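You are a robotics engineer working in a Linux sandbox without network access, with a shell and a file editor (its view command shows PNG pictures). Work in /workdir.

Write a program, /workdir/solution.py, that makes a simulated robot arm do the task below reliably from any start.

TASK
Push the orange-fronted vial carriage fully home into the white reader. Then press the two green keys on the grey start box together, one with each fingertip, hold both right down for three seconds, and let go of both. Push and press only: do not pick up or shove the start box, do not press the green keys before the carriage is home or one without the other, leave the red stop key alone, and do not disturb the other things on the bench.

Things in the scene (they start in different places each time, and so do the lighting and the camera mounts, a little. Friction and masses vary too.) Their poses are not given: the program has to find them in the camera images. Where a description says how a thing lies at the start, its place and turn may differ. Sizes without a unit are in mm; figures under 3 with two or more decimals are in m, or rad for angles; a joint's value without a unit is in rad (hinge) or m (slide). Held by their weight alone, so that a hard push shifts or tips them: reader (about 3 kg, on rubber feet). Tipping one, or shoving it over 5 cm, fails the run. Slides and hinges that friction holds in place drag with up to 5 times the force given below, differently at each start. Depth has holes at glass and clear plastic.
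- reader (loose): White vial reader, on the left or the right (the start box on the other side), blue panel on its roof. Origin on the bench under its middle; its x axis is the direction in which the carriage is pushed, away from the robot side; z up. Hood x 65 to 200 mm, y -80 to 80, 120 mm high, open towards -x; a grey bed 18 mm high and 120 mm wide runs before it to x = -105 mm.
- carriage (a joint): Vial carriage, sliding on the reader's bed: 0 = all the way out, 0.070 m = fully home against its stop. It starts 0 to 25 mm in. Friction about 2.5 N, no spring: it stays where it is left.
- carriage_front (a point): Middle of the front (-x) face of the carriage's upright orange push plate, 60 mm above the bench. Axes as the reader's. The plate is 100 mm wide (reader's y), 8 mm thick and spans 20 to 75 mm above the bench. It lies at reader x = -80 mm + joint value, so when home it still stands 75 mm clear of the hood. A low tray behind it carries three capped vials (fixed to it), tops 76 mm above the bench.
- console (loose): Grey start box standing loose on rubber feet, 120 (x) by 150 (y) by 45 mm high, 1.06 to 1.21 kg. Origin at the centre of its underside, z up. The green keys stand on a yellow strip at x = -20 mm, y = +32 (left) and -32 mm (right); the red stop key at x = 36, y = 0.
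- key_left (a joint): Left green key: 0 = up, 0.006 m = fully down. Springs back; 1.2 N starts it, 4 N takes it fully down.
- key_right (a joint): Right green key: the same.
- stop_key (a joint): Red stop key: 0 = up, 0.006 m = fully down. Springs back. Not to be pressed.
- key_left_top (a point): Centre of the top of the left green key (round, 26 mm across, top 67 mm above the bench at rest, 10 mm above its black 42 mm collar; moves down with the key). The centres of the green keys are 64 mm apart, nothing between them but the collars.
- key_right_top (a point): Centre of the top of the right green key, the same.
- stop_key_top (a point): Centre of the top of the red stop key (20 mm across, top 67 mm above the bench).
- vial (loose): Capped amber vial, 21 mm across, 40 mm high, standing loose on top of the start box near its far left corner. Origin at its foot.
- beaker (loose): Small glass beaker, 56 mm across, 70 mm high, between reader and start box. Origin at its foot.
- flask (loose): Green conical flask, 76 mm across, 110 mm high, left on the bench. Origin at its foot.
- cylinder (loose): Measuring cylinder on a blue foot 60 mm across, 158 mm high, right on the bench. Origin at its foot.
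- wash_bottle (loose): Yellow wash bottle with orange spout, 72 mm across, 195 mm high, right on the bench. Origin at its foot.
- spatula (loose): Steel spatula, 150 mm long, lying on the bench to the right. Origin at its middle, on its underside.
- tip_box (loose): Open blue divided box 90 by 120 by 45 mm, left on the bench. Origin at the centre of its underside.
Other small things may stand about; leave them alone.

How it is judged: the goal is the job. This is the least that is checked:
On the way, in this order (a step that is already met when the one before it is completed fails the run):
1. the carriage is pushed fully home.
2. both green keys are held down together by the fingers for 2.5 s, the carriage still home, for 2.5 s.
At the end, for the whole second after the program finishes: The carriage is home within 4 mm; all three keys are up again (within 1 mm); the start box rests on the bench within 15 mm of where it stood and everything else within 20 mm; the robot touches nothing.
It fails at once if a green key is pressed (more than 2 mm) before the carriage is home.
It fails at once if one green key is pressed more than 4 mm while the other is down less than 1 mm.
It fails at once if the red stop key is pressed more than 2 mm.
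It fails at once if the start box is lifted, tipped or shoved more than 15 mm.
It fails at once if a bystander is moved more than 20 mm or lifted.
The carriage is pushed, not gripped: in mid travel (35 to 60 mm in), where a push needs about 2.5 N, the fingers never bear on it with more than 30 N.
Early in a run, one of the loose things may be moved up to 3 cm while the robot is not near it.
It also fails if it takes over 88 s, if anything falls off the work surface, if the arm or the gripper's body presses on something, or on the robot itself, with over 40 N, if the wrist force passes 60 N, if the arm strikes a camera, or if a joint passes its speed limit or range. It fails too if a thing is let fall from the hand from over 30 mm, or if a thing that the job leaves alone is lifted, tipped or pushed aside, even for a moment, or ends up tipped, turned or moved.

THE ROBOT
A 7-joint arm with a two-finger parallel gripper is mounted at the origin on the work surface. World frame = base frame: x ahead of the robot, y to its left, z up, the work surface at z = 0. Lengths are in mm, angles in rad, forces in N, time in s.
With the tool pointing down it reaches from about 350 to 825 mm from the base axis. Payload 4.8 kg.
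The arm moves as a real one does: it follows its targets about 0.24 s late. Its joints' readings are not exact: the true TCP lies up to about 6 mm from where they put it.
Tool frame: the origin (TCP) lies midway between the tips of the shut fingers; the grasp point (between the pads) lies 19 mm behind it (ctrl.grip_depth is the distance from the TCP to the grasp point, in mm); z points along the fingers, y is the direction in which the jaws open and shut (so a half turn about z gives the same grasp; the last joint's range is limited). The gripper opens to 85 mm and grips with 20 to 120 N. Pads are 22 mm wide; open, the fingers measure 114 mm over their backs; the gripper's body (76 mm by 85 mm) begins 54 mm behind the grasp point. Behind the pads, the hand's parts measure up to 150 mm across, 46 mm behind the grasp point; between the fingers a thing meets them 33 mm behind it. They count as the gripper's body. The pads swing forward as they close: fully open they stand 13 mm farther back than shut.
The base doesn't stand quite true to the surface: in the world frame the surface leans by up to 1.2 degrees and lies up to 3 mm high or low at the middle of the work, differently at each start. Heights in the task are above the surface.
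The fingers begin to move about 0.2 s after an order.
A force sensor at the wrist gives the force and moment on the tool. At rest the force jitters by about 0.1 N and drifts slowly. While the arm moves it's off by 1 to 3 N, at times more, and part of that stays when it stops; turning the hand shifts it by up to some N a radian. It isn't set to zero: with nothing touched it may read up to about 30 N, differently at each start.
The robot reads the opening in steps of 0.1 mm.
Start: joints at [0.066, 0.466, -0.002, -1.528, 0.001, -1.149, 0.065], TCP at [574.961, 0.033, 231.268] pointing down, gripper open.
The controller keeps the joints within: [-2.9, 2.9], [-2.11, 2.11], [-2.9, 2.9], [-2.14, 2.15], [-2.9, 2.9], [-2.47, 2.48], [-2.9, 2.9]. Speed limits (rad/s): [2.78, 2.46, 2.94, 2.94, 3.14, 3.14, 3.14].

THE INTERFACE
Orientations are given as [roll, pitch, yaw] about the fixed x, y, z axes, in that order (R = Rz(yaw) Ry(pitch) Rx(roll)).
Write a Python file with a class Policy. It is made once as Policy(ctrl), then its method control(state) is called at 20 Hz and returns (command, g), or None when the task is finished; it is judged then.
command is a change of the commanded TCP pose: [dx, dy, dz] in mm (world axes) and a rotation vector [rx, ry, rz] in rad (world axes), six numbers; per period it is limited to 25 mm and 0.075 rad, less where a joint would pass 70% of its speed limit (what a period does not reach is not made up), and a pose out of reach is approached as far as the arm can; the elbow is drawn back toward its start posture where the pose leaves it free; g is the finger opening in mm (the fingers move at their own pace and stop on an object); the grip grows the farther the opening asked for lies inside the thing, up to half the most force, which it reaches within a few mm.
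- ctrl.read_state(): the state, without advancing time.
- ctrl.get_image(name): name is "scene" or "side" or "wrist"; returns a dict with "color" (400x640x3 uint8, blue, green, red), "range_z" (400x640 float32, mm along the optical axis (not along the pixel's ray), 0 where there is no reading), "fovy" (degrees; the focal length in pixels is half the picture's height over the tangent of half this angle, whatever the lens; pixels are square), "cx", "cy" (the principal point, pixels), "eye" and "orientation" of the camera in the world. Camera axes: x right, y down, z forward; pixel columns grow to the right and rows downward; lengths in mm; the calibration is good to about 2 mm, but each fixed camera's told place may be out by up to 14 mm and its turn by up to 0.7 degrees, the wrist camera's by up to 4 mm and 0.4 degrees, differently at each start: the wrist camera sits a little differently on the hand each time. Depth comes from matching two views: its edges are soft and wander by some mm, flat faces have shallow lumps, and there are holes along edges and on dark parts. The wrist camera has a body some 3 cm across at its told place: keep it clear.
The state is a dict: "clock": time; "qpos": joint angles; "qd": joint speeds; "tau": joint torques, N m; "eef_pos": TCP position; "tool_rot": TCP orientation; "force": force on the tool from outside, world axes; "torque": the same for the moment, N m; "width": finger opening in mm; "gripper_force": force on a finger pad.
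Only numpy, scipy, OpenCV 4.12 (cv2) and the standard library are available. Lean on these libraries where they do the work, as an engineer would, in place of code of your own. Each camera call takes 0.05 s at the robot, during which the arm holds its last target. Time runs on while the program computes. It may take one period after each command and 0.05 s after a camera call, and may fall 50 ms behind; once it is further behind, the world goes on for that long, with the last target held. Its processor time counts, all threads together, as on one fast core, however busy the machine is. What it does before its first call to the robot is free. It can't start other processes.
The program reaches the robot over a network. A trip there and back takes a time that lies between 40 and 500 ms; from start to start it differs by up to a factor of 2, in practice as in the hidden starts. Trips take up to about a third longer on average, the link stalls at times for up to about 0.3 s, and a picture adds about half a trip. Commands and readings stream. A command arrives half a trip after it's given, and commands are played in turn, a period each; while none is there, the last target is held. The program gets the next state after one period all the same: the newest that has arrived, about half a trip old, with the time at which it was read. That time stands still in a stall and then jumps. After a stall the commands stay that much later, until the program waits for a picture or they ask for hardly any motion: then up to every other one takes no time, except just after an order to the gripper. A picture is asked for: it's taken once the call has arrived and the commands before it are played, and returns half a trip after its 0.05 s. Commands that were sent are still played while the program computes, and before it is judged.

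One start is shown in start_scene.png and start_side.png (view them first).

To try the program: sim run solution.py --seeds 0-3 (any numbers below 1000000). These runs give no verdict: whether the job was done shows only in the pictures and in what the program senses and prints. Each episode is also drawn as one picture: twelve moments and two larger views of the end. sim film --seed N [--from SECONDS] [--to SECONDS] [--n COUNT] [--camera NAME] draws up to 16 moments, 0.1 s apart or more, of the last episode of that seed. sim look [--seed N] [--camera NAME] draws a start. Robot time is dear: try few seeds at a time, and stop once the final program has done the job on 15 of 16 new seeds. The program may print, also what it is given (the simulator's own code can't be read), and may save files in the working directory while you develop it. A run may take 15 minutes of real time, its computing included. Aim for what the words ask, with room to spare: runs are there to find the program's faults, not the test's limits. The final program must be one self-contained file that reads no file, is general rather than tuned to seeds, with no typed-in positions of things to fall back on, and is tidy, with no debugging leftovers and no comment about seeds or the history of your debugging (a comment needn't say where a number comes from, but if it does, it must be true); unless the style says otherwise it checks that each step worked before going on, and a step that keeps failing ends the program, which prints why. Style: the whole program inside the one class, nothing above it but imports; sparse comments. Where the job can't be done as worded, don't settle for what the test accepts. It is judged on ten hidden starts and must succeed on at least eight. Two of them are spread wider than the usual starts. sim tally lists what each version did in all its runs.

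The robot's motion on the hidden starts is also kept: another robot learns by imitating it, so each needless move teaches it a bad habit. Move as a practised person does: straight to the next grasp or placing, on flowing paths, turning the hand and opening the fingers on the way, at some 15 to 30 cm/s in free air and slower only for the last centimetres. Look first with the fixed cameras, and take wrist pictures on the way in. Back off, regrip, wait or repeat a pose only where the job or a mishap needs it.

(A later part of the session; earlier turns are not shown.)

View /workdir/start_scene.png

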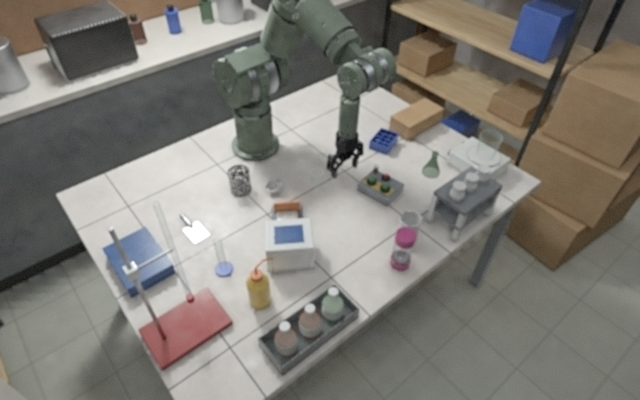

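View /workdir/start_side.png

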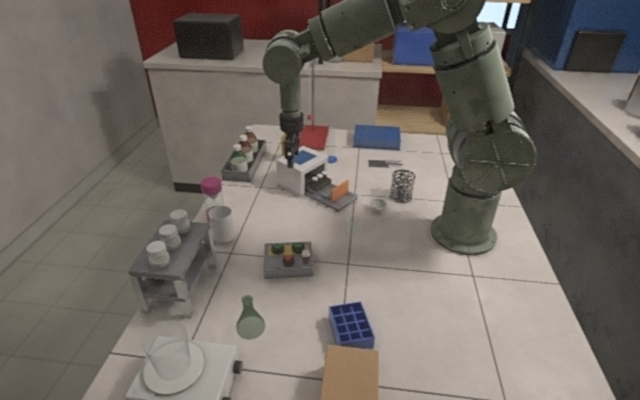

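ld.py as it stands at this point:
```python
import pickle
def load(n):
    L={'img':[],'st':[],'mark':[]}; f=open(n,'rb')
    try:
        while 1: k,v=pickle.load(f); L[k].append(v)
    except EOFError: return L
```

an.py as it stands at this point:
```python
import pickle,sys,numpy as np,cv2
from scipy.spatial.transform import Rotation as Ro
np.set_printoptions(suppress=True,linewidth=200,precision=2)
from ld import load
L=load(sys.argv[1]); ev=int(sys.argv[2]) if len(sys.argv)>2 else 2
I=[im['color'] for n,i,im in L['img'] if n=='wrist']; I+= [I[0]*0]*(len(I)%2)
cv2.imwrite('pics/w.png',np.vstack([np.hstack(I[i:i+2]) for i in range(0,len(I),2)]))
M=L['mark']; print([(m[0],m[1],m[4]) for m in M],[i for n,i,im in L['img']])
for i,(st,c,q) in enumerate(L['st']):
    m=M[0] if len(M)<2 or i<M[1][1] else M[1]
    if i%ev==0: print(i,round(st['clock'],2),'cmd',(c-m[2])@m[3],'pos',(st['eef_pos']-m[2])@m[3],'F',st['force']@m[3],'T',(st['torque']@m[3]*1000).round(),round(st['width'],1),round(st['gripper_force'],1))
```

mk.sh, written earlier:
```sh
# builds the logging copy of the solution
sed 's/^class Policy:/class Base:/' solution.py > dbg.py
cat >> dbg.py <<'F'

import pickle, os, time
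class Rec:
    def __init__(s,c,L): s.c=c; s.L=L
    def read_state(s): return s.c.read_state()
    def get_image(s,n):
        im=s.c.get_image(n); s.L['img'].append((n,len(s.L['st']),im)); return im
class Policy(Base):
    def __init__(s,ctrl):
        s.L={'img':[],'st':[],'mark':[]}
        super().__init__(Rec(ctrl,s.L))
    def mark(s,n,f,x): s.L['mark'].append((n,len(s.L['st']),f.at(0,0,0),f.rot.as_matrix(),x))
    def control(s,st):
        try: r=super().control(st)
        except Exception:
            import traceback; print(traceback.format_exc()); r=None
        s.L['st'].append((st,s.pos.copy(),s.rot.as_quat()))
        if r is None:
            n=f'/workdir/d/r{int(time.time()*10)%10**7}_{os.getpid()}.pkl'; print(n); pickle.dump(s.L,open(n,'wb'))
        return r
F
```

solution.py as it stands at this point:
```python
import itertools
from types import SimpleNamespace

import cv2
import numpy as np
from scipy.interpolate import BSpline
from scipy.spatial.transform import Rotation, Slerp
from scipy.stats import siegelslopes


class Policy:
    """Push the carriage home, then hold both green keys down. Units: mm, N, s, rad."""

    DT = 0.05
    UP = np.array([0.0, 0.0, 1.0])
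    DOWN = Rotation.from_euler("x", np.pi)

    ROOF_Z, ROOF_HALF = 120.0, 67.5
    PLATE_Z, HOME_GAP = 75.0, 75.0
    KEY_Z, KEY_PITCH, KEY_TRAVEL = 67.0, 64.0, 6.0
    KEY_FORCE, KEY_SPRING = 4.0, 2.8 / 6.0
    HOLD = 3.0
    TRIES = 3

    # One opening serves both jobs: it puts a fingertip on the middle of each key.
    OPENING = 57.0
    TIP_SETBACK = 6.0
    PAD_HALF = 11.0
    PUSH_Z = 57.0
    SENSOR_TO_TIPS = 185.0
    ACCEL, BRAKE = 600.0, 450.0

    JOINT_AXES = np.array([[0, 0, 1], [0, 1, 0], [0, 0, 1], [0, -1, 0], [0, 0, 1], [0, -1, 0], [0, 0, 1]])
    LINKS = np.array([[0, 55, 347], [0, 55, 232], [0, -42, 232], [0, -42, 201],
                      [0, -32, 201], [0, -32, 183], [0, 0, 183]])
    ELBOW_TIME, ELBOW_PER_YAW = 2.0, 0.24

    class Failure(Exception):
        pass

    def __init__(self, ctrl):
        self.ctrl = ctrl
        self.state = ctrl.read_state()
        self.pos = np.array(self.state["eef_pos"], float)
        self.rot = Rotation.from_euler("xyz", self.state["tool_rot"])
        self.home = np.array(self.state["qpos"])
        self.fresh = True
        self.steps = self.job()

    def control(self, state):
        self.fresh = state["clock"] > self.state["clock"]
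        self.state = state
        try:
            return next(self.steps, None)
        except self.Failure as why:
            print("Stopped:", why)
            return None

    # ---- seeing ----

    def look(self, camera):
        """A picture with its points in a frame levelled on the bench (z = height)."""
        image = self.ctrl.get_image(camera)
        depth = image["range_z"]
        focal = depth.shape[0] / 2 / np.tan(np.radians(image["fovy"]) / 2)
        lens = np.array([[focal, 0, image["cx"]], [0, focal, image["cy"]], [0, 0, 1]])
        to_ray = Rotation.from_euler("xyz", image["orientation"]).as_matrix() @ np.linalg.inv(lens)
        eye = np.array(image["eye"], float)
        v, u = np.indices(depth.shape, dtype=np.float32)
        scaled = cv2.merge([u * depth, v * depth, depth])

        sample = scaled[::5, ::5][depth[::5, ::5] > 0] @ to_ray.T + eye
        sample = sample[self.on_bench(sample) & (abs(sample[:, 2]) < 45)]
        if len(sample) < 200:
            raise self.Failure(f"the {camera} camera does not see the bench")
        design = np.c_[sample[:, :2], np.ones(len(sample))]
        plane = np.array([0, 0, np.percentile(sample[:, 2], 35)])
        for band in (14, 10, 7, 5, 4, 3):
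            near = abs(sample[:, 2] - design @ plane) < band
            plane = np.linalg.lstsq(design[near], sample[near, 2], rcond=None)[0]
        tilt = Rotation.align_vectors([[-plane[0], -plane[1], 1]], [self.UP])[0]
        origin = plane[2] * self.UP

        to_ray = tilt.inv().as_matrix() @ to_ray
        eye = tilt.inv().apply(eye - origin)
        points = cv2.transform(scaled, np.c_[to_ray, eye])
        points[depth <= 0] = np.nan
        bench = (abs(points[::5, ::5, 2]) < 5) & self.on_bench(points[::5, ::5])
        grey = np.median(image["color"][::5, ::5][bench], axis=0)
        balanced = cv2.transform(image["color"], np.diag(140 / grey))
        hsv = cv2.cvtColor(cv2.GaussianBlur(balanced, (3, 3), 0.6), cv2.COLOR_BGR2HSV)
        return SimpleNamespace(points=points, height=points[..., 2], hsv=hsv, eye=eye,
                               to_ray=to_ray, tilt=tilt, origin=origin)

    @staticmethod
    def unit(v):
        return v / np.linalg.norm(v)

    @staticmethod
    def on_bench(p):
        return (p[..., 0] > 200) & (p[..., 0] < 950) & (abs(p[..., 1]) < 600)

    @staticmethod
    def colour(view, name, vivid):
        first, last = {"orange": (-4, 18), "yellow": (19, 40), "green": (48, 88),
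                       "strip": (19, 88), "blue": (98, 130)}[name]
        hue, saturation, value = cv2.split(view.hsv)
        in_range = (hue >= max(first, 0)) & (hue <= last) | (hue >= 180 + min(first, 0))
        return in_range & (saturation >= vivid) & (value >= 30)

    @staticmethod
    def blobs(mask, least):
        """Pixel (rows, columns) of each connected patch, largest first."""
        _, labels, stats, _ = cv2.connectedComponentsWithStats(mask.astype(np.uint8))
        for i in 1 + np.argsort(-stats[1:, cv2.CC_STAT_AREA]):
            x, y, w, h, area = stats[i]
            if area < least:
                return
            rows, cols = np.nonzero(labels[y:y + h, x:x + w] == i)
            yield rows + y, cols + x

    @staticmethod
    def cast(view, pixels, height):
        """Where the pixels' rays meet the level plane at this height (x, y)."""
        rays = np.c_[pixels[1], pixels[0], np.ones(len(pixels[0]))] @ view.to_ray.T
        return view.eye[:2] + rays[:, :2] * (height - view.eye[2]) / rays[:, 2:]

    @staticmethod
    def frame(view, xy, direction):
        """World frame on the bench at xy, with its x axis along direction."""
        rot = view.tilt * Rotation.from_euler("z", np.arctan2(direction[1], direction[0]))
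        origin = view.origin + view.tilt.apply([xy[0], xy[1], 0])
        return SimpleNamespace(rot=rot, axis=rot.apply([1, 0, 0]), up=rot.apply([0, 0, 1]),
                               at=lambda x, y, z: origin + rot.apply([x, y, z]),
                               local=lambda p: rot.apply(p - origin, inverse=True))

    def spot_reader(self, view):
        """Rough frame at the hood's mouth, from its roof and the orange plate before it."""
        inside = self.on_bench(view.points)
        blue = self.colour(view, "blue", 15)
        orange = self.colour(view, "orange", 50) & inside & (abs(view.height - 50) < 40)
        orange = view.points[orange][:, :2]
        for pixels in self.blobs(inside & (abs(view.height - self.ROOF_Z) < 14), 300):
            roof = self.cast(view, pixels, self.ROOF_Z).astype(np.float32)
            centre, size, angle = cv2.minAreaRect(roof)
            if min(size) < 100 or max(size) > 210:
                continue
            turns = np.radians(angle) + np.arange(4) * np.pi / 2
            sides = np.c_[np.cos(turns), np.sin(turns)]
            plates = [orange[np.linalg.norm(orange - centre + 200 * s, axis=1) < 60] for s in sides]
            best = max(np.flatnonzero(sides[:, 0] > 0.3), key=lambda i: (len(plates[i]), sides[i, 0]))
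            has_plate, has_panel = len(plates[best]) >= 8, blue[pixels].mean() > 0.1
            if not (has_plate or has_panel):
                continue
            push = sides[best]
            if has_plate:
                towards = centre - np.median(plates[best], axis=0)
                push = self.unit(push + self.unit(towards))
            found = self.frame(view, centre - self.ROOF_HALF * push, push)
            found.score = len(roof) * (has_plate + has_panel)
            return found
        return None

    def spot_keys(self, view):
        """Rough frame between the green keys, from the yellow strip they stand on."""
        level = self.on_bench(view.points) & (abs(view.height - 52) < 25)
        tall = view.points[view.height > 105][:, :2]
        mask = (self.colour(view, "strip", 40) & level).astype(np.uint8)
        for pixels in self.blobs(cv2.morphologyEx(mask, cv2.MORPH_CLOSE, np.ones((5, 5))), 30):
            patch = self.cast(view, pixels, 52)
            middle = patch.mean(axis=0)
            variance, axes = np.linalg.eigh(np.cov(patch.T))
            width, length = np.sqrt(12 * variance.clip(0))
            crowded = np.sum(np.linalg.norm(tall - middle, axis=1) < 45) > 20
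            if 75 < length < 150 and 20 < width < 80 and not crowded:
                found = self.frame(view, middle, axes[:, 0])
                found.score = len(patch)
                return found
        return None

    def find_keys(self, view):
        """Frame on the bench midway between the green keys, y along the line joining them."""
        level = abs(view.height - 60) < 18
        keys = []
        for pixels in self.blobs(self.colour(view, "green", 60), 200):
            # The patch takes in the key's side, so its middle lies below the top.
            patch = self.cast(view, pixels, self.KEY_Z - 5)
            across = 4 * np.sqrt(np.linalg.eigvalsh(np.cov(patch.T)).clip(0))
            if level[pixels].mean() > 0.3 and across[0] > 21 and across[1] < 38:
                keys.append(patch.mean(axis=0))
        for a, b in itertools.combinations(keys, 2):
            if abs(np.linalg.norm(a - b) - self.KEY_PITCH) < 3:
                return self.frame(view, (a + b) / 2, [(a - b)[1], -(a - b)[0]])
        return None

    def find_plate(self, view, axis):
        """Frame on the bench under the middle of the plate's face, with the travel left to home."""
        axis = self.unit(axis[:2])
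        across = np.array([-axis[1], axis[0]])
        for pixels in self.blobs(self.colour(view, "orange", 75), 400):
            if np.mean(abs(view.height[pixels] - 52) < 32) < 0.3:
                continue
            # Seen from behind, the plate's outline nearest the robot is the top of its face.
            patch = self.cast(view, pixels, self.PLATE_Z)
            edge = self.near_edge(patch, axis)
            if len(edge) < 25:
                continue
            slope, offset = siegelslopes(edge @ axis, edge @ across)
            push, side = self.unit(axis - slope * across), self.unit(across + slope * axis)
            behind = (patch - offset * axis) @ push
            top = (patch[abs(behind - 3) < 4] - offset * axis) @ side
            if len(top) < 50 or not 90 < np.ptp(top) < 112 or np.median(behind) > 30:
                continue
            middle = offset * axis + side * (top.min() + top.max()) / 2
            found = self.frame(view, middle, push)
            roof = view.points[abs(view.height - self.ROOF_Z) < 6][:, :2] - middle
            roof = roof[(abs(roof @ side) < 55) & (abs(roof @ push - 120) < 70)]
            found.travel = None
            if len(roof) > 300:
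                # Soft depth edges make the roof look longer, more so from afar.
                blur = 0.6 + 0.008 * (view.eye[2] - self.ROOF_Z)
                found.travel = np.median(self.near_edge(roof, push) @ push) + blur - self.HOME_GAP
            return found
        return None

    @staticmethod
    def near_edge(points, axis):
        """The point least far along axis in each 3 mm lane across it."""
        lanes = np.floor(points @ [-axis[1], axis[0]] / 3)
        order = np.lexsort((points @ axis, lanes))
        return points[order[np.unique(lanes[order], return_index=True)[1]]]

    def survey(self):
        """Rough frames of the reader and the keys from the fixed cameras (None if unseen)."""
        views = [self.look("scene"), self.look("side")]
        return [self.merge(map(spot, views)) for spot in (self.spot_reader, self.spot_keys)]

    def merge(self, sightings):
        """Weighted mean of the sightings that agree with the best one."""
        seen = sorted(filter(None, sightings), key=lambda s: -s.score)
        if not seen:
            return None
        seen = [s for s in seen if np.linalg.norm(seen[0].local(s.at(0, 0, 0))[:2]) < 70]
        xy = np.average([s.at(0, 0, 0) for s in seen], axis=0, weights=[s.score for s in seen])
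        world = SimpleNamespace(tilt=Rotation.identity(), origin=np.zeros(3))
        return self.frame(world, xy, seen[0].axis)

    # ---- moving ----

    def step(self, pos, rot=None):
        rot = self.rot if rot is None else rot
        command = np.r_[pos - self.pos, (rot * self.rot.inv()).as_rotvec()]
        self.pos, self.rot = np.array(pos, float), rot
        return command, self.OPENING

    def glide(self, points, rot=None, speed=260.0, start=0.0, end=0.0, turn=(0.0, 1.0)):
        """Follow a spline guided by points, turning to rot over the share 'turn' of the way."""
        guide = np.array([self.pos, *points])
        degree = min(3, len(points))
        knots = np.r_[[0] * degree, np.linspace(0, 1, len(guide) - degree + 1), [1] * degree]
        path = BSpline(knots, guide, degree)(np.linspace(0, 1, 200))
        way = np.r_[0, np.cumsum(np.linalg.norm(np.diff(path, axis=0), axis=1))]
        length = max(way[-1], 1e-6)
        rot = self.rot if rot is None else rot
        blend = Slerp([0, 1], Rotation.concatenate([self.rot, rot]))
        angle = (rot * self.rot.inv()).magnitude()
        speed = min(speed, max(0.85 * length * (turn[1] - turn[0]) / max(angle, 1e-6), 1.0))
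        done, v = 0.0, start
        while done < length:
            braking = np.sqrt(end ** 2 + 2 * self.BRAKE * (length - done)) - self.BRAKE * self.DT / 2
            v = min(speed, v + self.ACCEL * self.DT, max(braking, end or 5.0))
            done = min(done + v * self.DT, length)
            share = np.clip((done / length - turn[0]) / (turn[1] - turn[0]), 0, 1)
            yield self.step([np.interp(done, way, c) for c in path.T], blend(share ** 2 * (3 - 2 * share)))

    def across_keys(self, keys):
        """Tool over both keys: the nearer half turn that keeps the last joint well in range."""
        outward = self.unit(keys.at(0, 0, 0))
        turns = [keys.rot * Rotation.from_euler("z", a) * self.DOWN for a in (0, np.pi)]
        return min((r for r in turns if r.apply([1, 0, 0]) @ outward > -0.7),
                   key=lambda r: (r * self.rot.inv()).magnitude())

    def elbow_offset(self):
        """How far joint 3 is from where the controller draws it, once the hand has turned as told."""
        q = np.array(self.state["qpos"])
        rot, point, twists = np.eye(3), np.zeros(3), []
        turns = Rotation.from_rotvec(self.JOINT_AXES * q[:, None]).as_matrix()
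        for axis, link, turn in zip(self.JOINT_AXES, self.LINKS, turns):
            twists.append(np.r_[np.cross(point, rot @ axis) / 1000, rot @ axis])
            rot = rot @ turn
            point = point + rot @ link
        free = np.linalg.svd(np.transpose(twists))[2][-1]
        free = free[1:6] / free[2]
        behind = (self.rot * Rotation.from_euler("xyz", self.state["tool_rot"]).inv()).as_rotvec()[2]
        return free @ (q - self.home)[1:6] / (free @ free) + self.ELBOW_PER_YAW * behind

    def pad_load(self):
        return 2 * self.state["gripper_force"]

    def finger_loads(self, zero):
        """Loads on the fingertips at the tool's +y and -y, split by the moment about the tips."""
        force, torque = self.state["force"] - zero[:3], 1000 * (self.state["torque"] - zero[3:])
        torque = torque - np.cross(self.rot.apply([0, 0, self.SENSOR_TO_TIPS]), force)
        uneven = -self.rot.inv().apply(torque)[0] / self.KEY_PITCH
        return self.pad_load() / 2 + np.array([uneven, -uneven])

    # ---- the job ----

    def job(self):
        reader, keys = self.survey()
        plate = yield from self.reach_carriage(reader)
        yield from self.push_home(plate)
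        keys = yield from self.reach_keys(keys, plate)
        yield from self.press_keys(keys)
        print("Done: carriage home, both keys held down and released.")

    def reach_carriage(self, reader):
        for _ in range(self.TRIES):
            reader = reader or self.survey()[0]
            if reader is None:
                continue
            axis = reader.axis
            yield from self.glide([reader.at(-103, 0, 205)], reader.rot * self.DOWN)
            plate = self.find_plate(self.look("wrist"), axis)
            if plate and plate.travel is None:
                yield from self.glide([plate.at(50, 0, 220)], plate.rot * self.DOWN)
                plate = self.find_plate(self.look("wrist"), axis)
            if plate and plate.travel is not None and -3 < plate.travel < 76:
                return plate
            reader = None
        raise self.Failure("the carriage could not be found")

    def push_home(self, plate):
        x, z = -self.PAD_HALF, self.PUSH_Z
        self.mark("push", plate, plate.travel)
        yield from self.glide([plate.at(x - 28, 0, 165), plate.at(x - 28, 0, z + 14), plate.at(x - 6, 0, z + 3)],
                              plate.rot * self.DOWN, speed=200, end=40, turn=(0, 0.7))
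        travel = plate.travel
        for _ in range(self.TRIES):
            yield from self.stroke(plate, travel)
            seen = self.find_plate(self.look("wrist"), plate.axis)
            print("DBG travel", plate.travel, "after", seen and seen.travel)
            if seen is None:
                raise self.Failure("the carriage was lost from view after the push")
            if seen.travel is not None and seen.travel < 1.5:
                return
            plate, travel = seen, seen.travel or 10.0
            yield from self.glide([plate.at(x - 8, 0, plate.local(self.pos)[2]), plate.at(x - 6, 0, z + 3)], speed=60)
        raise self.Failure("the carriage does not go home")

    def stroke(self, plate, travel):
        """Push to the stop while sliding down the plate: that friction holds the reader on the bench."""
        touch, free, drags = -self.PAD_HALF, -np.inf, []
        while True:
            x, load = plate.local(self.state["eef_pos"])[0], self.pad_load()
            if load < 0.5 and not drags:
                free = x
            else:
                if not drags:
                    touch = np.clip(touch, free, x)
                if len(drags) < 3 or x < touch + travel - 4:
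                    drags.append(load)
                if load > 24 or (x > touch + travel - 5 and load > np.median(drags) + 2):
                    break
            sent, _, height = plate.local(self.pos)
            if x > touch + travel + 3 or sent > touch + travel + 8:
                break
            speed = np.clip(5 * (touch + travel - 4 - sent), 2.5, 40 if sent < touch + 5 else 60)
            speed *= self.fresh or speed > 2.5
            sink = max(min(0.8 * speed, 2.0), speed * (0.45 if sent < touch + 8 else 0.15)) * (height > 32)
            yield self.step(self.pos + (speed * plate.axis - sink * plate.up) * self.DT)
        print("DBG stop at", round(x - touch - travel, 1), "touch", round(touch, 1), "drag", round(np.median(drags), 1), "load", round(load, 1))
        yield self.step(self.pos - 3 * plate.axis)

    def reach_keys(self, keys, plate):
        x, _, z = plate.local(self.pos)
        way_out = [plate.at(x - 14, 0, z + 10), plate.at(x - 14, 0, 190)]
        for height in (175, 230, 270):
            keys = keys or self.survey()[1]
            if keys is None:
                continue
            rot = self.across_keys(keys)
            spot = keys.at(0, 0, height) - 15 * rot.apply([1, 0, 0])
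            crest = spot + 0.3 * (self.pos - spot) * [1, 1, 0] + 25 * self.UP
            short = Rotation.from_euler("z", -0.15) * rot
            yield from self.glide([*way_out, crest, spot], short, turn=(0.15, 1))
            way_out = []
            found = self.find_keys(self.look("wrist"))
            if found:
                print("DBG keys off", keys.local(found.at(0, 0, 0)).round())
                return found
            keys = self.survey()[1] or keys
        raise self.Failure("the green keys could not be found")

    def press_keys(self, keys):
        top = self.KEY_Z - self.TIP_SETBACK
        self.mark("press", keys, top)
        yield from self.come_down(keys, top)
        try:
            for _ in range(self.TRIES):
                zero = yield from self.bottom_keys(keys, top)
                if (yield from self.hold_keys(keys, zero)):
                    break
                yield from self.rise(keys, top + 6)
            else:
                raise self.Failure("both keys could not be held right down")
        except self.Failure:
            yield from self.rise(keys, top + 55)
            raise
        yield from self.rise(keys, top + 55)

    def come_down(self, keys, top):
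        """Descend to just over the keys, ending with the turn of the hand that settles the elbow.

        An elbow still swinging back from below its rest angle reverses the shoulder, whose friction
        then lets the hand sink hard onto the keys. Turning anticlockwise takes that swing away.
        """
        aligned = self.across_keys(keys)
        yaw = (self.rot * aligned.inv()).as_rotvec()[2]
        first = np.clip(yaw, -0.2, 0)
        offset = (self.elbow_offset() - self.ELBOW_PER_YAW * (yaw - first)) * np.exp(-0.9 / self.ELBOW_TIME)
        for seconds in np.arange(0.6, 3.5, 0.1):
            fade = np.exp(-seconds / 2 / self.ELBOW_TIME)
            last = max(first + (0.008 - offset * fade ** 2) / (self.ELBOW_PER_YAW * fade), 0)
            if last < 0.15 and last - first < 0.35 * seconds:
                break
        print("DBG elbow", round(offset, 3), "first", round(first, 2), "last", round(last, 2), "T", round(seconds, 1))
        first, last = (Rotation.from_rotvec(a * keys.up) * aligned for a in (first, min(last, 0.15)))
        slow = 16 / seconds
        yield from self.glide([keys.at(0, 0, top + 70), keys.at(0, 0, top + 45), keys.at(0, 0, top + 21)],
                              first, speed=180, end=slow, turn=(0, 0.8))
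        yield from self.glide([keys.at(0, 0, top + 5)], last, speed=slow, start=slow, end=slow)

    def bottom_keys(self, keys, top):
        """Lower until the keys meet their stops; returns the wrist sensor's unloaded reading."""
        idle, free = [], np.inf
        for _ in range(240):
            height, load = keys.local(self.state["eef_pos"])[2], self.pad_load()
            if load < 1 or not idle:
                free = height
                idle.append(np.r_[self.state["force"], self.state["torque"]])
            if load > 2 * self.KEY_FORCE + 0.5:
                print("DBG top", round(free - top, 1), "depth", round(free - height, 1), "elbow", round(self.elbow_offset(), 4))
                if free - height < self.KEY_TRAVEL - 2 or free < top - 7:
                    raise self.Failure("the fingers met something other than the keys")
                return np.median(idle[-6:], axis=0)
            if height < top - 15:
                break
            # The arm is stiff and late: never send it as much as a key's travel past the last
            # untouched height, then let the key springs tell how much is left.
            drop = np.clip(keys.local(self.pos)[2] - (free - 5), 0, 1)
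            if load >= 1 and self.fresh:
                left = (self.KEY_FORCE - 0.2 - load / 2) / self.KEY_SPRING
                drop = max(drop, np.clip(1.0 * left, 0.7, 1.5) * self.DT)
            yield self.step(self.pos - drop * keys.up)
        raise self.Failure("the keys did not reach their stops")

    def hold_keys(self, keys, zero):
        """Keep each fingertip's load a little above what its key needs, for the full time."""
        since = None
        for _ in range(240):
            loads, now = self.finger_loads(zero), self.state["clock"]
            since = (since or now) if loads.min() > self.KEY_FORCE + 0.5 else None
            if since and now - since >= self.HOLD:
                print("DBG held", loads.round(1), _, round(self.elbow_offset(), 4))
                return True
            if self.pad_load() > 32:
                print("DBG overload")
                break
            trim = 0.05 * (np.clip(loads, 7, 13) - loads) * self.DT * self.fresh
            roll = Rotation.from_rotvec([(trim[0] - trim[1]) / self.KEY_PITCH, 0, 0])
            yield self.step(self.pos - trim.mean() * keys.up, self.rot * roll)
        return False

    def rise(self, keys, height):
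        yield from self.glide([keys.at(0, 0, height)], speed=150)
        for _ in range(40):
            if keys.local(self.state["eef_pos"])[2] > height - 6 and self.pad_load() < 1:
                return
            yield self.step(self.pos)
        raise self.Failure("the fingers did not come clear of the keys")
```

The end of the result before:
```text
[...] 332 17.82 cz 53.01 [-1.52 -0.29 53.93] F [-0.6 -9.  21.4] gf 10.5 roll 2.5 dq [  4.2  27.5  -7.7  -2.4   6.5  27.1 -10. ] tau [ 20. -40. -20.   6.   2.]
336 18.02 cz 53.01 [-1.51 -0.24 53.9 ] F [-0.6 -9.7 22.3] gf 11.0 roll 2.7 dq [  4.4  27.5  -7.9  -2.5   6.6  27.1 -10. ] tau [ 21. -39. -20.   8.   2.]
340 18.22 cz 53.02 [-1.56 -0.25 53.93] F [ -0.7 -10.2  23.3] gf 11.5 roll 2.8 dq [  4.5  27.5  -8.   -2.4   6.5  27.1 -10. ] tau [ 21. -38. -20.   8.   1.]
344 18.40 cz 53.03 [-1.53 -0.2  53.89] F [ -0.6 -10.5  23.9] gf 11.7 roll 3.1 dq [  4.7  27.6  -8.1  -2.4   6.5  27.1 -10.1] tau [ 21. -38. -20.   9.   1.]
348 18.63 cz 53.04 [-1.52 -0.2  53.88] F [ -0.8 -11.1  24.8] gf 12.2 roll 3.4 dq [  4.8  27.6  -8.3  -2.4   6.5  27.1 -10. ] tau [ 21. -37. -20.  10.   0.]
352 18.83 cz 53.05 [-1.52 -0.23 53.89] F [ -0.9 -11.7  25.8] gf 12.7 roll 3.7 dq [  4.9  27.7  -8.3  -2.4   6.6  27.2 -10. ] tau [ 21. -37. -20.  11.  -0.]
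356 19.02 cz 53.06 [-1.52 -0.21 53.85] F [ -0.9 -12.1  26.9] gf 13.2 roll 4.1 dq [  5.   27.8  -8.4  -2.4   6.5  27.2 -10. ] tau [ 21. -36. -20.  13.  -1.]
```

```bash
cd /workdir; python3 - <<'E'
s=open('solution.py').read()
a=s.index('    def hold_keys'); b=s.index('    def rise')
s=s[:a]+'''    def hold_keys(self, keys, zero):
        """Hold with both fingertips loaded beyond their keys' springs. Returns None when the time
        is up, else the roll of the hand that would even the loads."""
        start, since = self.state["clock"], None
        while True:
            loads, now = self.finger_loads(zero), self.state["clock"]
            since = (since or now) if loads.min() > self.KEY_FORCE + 0.5 else None
            if since and now - since >= self.HOLD:
                print("DBG held", loads.round(1), round(now - start, 1), round(self.elbow_offset(), 4))
                return None
            if loads.sum() > 36 or (not since and now - start > 4):
                print("DBG redo", loads.round(1), round(now - start, 1))
                return np.clip((loads[1] - loads[0]) / 3000, -0.007, 0.007)
            least = 14 if loads.min() > 6 else 26
            trim = 0.025 * max(least - loads.sum(), 0) - 0.2 * max(loads.sum() - 27, 0)
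            yield self.step(self.pos - trim * self.DT * self.fresh * keys.up)

'''+s[b:]
s=s.replace('''                if (yield from self.hold_keys(keys, zero)):
                    break
                yield from self.rise(keys, top + 6)
''','''                roll = yield from self.hold_keys(keys, zero)
                if roll is None:
                    break
                yield from self.rise(keys, top + 14)
                yield from self.glide([keys.at(0, 0, top + 5)], self.rot * Rotation.from_euler("x", roll), speed=20)
''')
open('solution.py','w').write(s)
E
sh mk.sh; sim run dbg.py --seeds 0,3,4,5,6,7 | grep -v drawn
```

```text
seed 0: ran (23.91 s)
  peaks (forces smoothed over 0.04 s; joint_speed as a share of its limit): {'wrist_N': 26.75, 'joint_speed': 0.25}
  printed:
    /workdir/d/r2233940_12526.pkl
    DBG stop at 0.1 touch -11.0 drag 7.7 load 11.5
    DBG travel 49.93078452003678 after 0.03164967907189009
    DBG keys off [ 2. -1.  1.]
    DBG elbow -0.082 first -0.06 last 0.17 T 3.4
    DBG top 1.2 depth 6.4 elbow 0.0043
    DBG held [17.6  7.1] 4.5 0.0039
    Done: carriage home, both keys held down and released.
seed 3: ran (23.39 s)
  peaks (forces smoothed over 0.04 s; joint_speed as a share of its limit): {'wrist_N': 23.78, 'joint_speed': 0.5}
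  printed:
    /workdir/d/r2233940_12528.pkl
    DBG stop at -2.5 touch -10.5 drag 12.3 load 14.7
    DBG travel 62.398971900345686 after -0.03652057712017154
    DBG keys off [ -3. -10.   0.]
    DBG elbow -0.101 first -0.1 last 0.16 T 3.4
    DBG top -0.8 depth 6.0 elbow 0.0046
    DBG held [16.9  6.4] 4.6 0.0021
    Done: carriage home, both keys held down and released.
seed 4: ran (18.93 s)
  peaks (forces smoothed over 0.04 s; joint_speed as a share of its limit): {'wrist_N': 35.08, 'joint_speed': 0.21}
  printed:
    /workdir/d/r2233940_12527.pkl
    DBG stop at -2.0 touch -11.7 drag 8.3 load 10.8
    DBG travel 53.039196327973855 after -0.6130448531918091
    DBG keys off [ 5. -2. -4.]
    DBG elbow 0.132 first -0.18 last 0 T 0.6
    DBG top 5.0 depth 6.0 elbow 0.0827
    DBG held [16.  12.3] 4.0 0.0186
    Done: carriage home, both keys held down and released.
seed 5: ran (21.44 s)
  peaks (forces smoothed over 0.04 s; joint_speed as a share of its limit): {'wrist_N': 31.83, 'joint_speed': 0.4}
  printed:
    /workdir/d/r2233940_12529.pkl
    DBG stop at -1.8 touch -13.9 drag 9.8 load 12.1
    DBG travel 60.968443506786514 after -1.0580621349164545
    DBG keys off [  9. -11.   4.]
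    DBG elbow -0.011 first -0.16 last 0 T 0.6
    DBG top 1.5 depth 6.2 elbow 0.0123
    DBG held [11.4 13.8] 3.5 0.005
    Done: carriage home, both keys held down and released.
seed 6: ran (22.02 s)
  peaks (forces smoothed over 0.04 s; joint_speed as a share of its limit): {'wrist_N': 43.65, 'joint_speed': 0.2}
  printed:
    /workdir/d/r2234293_12799.pkl
    DBG stop at -1.5 touch -11.0 drag 10.7 load 15.4
    DBG travel 72.00494070954989 after -0.07113607964842572
    DBG keys off [12.  2. -0.]
    DBG elbow -0.021 first -0.15 last 0 T 0.6
    DBG top 0.0 depth 6.7 elbow 0.0031
    DBG held [11.2  5.9] 3.8 0.0011
    Done: carriage home, both keys held down and released.
seed 7: ran (18.08 s)
  peaks (forces smoothed over 0.04 s; joint_speed as a share of its limit): {'wrist_N': 29.74, 'joint_speed': 0.16}
  printed:
    /workdir/d/r2234298_12802.pkl
    DBG stop at -2.8 touch -9.8 drag 12.1 load 14.6
    DBG travel 68.22882670026422 after 0.8664093160167852
    DBG keys off [14. 10.  3.]
    DBG elbow 0.017 first -0.15 last 0 T 0.6
    DBG top 1.7 depth 6.3 elbow 0.0219
    DBG held [11.9 15.7] 3.1 0.0078
    Done: carriage home, both keys held down and released.
6 run
```

```bash
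cd /workdir; cat > an4.py <<'E'
import sys,numpy as np,cv2
from ld import load
from solution import *
np.set_printoptions(suppress=True,linewidth=220,precision=2)
class C:
    def read_state(s): return L['st'][0][0]
    def get_image(s,n): return s.im
T=[]
for f in sys.argv[1:]:
    L=load(f); M=L['mark']; c=C(); p=Policy(c)
    W=[im for n,i,im in L['img'] if n=='wrist']; F=np.array([s[0]['force'] for s in L['st']]); F=np.linalg.norm(F-F[0],axis=1)
    c.im=W[0]; v=p.look('wrist'); a=p.find_plate(v,M[0][3][:,0]); c.im=W[1]; v=p.look('wrist'); b=p.find_plate(v,M[0][3][:,0])
    # bed's front edge from colour, on the plane 18 mm up
    xs=np.arange(-104,-80,.25); ys=np.arange(-12,13,2.)
    Q=np.array([v.tilt.inv().apply(b.at(x,y,18)-v.origin) for x in xs for y in ys]); uv=(Q-v.eye)@np.linalg.inv(v.to_ray).T; uv=(uv[:,:2]/uv[:,2:]).astype('f4').reshape(len(xs),len(ys),2)
    g=cv2.remap(W[1]['color'],uv[...,0],uv[...,1],1).mean((1,2)); e=xs[np.argmin(g[4:]-g[:-4])+2]
    moved=a.local(b.at(0,0,0))
    print(f,'push peak %.0f press peak %.0f'%(F[:M[1][1]].max(),F[M[1][1]:].max()),'after %.1f'%b.travel,'bed edge',e,'plate moved - travel %.1f side %.1f'%(moved[0]-a.travel,moved[1]),'yaw %.1f'%np.degrees((b.rot*a.rot.inv()).as_rotvec()[2]))
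    T.append(cv2.resize(np.hstack([w['color'] for w in W[:3]]),None,fx=.6,fy=.6,interpolation=3))
cv2.imwrite('pics/w3.png',np.vstack(T))
E
python3 an4.py d/r2233940_12526.pkl d/r2233940_12528.pkl d/r2233940_12527.pkl d/r2233940_12529.pkl d/r2234293* d/r2234298*;  python3 an.py d/r2234293* 2 | sed -n 26,64p;python3 an.py d/r2234298* 2 | sed -n 26,58p
```

View /workdir/pics/w3.png

```text
d/r2233940_12526.pkl push peak 25 press peak 27 after 0.0 bed edge -94.25 plate moved - travel -0.7 side 1.4 yaw 0.6
d/r2233940_12528.pkl push peak 22 press peak 24 after -0.0 bed edge -94.0 plate moved - travel -0.8 side -0.4 yaw -0.4
d/r2233940_12527.pkl push peak 21 press peak 35 after -0.6 bed edge -101.5 plate moved - travel -0.8 side 0.3 yaw 1.9
d/r2233940_12529.pkl push peak 27 press peak 32 after -1.1 bed edge -102.5 plate moved - travel -0.7 side -0.4 yaw -0.0
d/r2234293_12799.pkl push peak 44 press peak 18 after -0.1 bed edge -94.0 plate moved - travel -0.5 side 1.5 yaw 0.2
d/r2234298_12802.pkl push peak 22 press peak 30 after 0.9 bed edge -93.75 plate moved - travel -1.6 side 0.9 yaw 0.7
48 3.43 cmd [-28.7    1.51 108.46] pos [ 18.    13.64 183.61] F [-2.56  6.23  1.76] T [ 154.   91. -187.] 57.0 0.0
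50 3.53 cmd [-29.36   0.55  89.13] pos [  5.89  11.21 173.15] F [-2.29  4.89 -0.24] T [ 134.   81. -163.] 57.0 0.0
52 3.63 cmd [-26.68   0.13  74.  ] pos [ -4.45   9.39 160.53] F [-3.4   5.15  1.44] T [ 150.   89. -190.] 57.0 0.0
54 3.73 cmd [-21.9    0.01  64.26] pos [-12.55   7.73 145.96] F [-2.11  5.03  0.55] T [ 148.   92. -178.] 57.0 0.0
56 3.83 cmd [-17.13   0.    60.07] pos [-18.63   6.02 128.65] F [-3.08  4.68  0.27] T [ 127.   99. -173.] 57.0 0.0
58 3.94 cmd [-15.   -0.   59.1] pos [-22.56   4.16 109.42] F [-1.28  6.76 -0.7 ] T [ 149.   85. -167.] 57.0 0.0
60 4.03 cmd [-11.   -0.   57.3] pos [-23.34   3.16  95.62] F [-2.41  4.94  0.22] T [ 139.   77. -195.] 57.0 0.0
62 4.14 cmd [-7.  -0.  55.5] pos [-22.7    3.14  79.28] F [-1.83  5.7   0.07] T [ 136.   75. -191.] 57.0 0.0
64 4.23 cmd [-2.   -0.   53.25] pos [-22.38   2.21  69.17] F [-1.99  6.19  0.31] T [ 161.   57. -175.] 57.0 0.0
66 4.34 cmd [ 4.   -0.   52.35] pos [-21.89  -1.2   61.33] F [-1.99  6.4   0.19] T [ 151.   91. -176.] 57.0 0.0
68 4.43 cmd [10.   -0.   51.45] pos [-18.88  -2.6   58.66] F [-2.63  6.    0.58] T [ 132.   67. -181.] 57.0 0.0
70 4.54 cmd [16.   -0.   50.55] pos [-11.47  -0.94  58.45] F [-2.97  5.46  1.22] T [ 149.   51. -181.] 57.0 0.0
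72 4.64 cmd [22.   -0.   49.65] pos [-5.85  0.08 57.4 ] F [-12.98   5.79  12.5 ] T [ 571. 1904.  164.] 57.0 5.3
74 4.74 cmd [28.   -0.   48.75] pos [-0.11  0.61 55.73] F [-13.18   7.03  12.68] T [ 774. 1924.  201.] 57.0 5.4
76 4.83 cmd [34.    0.   47.85] pos [ 5.88  1.06 54.32] F [-12.51   6.59  11.83] T [ 690. 1911.  194.] 57.0 5.4
78 4.95 cmd [40.    0.   46.95] pos [13.13  1.13 53.03] F [-13.31   9.35  11.46] T [1141. 1908.  219.] 57.0 5.4
80 5.05 cmd [46.    0.   46.05] pos [19.23  0.99 52.2 ] F [-13.33   9.58  11.82] T [1245. 1907.  248.] 57.0 5.4
82 5.1 cmd [50.81  0.   45.33] pos [22.24  0.83 51.77] F [-12.35   9.08  11.06] T [1313. 1899.  244.] 57.0 5.4
84 5.25 cmd [53.52  0.   44.92] pos [31.33  0.28 50.53] F [-13.58  10.42  10.11] T [1356. 1900.  248.] 57.0 5.3
86 5.33 cmd [55.05  0.   44.69] pos [36.38 -0.11 49.83] F [-13.28  10.83   9.92] T [1378. 1902.  243.] 57.0 5.3
88 5.42 cmd [55.9   0.   44.49] pos [41.66 -0.19 48.99] F [-12.8    7.98  11.76] T [1006. 1851.  235.] 57.0 5.3
90 5.54 cmd [56.39  0.   44.29] pos [47.69 -0.03 47.77] F [-12.64   7.46  13.15] T [ 933. 1837.  228.] 57.0 5.3
92 5.64 cmd [56.67 -0.   44.09] pos [51.54 -0.01 46.91] F [-12.48   8.63  11.58] T [ 966. 1812.  236.] 57.0 5.2
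94 5.75 cmd [56.92 -0.   43.89] pos [54.33  0.04 46.39] F [-13.19   8.4   11.16] T [ 932. 1829.  201.] 57.0 5.2
96 5.82 cmd [57.17 -0.   43.69] pos [55.57  0.07 46.27] F [-12.95   7.23  10.97] T [ 768. 1787.  205.] 57.0 5.1
98 5.95 cmd [57.42 -0.   43.49] pos [57.05  0.25 46.19] F [-12.51   5.    13.26] T [ 434. 1752.  184.] 57.0 5.2
100 5.99 cmd [57.67 -0.   43.29] pos [57.3   0.28 46.06] F [-12.83   4.98  11.94] T [ 361. 1798.  152.] 57.0 5.2
102 6.12 cmd [57.92 -0.   43.09] pos [57.82  0.49 45.83] F [-12.95   3.66  11.51] T [ 166. 1792.  169.] 57.0 5.2
104 6.23 cmd [58.17 -0.   42.89] pos [58.14  0.63 45.53] F [-12.86   3.2   12.97] T [  91. 1784.  141.] 57.0 5.2
106 6.3 cmd [58.42 -0.   42.69] pos [58.33  0.79 45.39] F [-12.81   3.38  11.82] T [ 108. 1806.  136.] 57.0 5.2
108 6.44 cmd [58.67 -0.   42.49] pos [58.71  1.02 45.06] F [-12.59   3.81  10.81] T [ 131. 1780.  138.] 57.0 5.1
110 6.54 cmd [58.92 -0.   42.29] pos [58.98  1.15 44.83] F [-13.21   2.95  11.97] T [  83. 1793.  160.] 57.0 5.2
112 6.64 cmd [59.17 -0.   42.09] pos [59.24  1.3  44.6 ] F [-12.79   3.24  10.36] T [ 114. 1780.  139.] 57.0 5.1
114 6.72 cmd [59.42 -0.   41.89] pos [59.43  1.42 44.43] F [-13.31   3.32  12.37] T [ 120. 1891.  171.] 57.0 5.5
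116 6.84 cmd [55.28 -0.   42.87] pos [59.52  1.48 44.18] F [-17.02   4.63  16.75] T [ 542. 2492.  317.] 57.0 7.4
118 7.29 cmd [51.45 -0.17 49.25] pos [59.82  1.24 43.98] F [-32.12  15.87  31.02] T [3017. 4962.  970.] 57.0 14.7
120 7.39 cmd [48.48 -1.43 62.32] pos [59.9   1.08 43.99] F [-25.15  16.83  21.44] T [2837. 3838.  749.] 57.0 11.2
122 7.5 cmd [48.18 -5.41 81.37] pos [59.93  0.98 44.  ] F [-20.78  17.18  16.19] T [2763. 3147.  599.] 57.0 9.1
124 7.59 cmd [ 51.85 -14.12 104.45] pos [59.88  1.02 44.09] F [-14.78  14.49  10.86] T [2128. 2119.  368.] 57.0 6.0
48 3.21 cmd [-7.   0.  55.5] pos [-25.71  -2.62  79.53] F [ 1.69 -5.7   0.38] T [-140.  -43.  -53.] 57.0 0.0
50 3.3 cmd [-2.    0.   53.25] pos [-24.91  -0.63  69.08] F [ 0.66 -5.13  0.31] T [-91. -41. -49.] 57.0 0.0
52 3.4 cmd [ 4.    0.   52.35] pos [-23.75   1.05  61.67] F [-0.47 -3.97  0.61] T [-77.   7. -67.] 57.0 0.0
54 3.49 cmd [10.    0.   51.45] pos [-17.89   0.25  59.37] F [ 0.21 -3.7   0.47] T [-113.  -15.  -55.] 57.0 0.0
56 3.6 cmd [16.    0.   50.55] pos [-9.79 -1.15 58.55] F [ 0.52 -3.03  0.1 ] T [-94. -26. -35.] 57.0 0.0
58 3.71 cmd [22.    0.   49.65] pos [-4.15 -1.74 56.8 ] F [-11.06  -0.69  11.63] T [ 909. 2084.  381.] 57.0 6.0
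60 3.79 cmd [28.    0.   48.75] pos [ 0.31 -2.23 55.19] F [-12.14   0.47  11.86] T [1041. 2129.  399.] 57.0 6.1
62 3.91 cmd [34.    0.   47.85] pos [ 7.25 -2.47 53.48] F [-12.55  -2.54  12.72] T [ 708. 2075.  376.] 57.0 6.1
64 4.0 cmd [40.    0.   46.95] pos [12.89 -2.22 52.5 ] F [-11.11  -2.46  12.14] T [ 579. 2064.  374.] 57.0 6.1
66 4.1 cmd [45.86  0.   46.07] pos [19.05 -1.97 51.6 ] F [-12.25  -3.33  11.73] T [ 436. 2062.  363.] 57.0 6.1
68 4.21 cmd [49.61  0.   45.51] pos [25.61 -1.48 50.58] F [-12.38  -4.57  11.27] T [ 357. 2058.  367.] 57.0 6.1
70 4.3 cmd [51.72  0.   45.19] pos [31.09 -1.46 49.8 ] F [-12.04  -1.54  12.14] T [ 727. 2063.  388.] 57.0 6.1
72 4.41 cmd [52.91  0.   44.99] pos [37.61 -1.35 48.78] F [-11.4   -2.19  11.95] T [ 715. 2035.  383.] 57.0 6.1
74 4.5 cmd [53.58  0.   44.79] pos [42.75 -1.39 47.92] F [-11.63  -1.14  11.34] T [ 733. 2004.  400.] 57.0 6.0
76 4.6 cmd [53.95  0.   44.59] pos [47.13 -1.36 47.  ] F [-11.83  -1.06  11.73] T [ 738. 1987.  384.] 57.0 6.0
78 4.71 cmd [54.2   0.   44.39] pos [50.33 -1.34 46.36] F [-11.14  -1.35  12.84] T [ 784. 1971.  385.] 57.0 5.9
80 4.8 cmd [54.45  0.   44.19] pos [52.07 -1.35 46.14] F [-11.76  -1.04  12.25] T [ 760. 1977.  401.] 57.0 5.9
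82 4.89 cmd [54.7   0.   43.99] pos [53.32 -1.37 46.09] F [-11.62  -1.3   10.76] T [ 715. 1979.  376.] 57.0 5.9
84 5.0 cmd [54.95  0.   43.79] pos [54.22 -1.39 46.05] F [-11.44  -0.94  12.48] T [ 815. 1982.  384.] 57.0 5.9
86 5.07 cmd [55.2   0.   43.59] pos [54.63 -1.36 46.01] F [-11.34  -1.3   10.59] T [ 703. 1960.  390.] 57.0 5.9
88 5.21 cmd [55.45  0.   43.39] pos [55.09 -1.33 45.74] F [-11.15  -1.56  11.33] T [ 708. 1953.  386.] 57.0 5.9
90 5.31 cmd [55.7   0.   43.19] pos [55.46 -1.38 45.61] F [-11.63  -1.83  11.79] T [ 684. 1952.  390.] 57.0 5.9
92 5.39 cmd [52.83  0.   43.09] pos [55.59 -1.35 45.42] F [-14.35  -1.29  15.28] T [ 898. 2424.  489.] 57.0 7.3
94 6.24 cmd [49.84  0.02 46.42] pos [55.59 -1.26 44.81] F [-15.21  -1.55  14.81] T [ 784. 2582.  501.] 57.0 7.8
96 6.35 cmd [45.98  0.43 56.13] pos [55.58 -1.26 44.84] F [-15.12  -1.63  14.82] T [ 795. 2599.  501.] 57.0 7.8
98 6.44 cmd [43.56  2.19 72.33] pos [55.59 -1.23 44.84] F [-15.26  -1.48  14.78] T [ 790. 2588.  510.] 57.0 7.8
100 6.54 cmd [43.63  6.9  94.3 ] pos [55.56 -1.25 44.84] F [-15.29  -1.66  12.76] T [ 707. 2640.  506.] 57.0 7.9
102 6.65 cmd [ 46.87  15.92 118.41] pos [55.89 -1.23 46.58] F [-2.04 -5.1  -2.71] T [-376.  663.   78.] 57.0 1.8
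104 6.74 cmd [ 52.87  29.14 139.92] pos [53.27  0.71 52.31] F [-0.61 -5.11 -0.2 ] T [-108.  -30.  -46.] 57.0 0.0
106 6.82 cmd [ 61.13  46.43 157.4 ] pos [49.42  2.71 61.84] F [ 0.81 -5.   -0.25] T [-88. -20. -51.] 57.0 0.0
108 6.95 cmd [ 70.92  66.83 170.11] pos [44.97  8.21 87.6 ] F [-0.49 -3.98  0.36] T [-133.   -3.  -48.] 57.0 0.0
110 7.05 cmd [ 81.46  88.89 178.91] pos [ 45.07  16.91 109.25] F [-2.06 -2.98  1.68] T [-118.   14.  -41.] 57.0 0.0
112 7.13 cmd [ 92.32 111.77 184.72] pos [ 50.14  25.81 127.81] F [-0.84 -4.12  0.83] T [-117.    3.  -53.] 57.0 0.0
```

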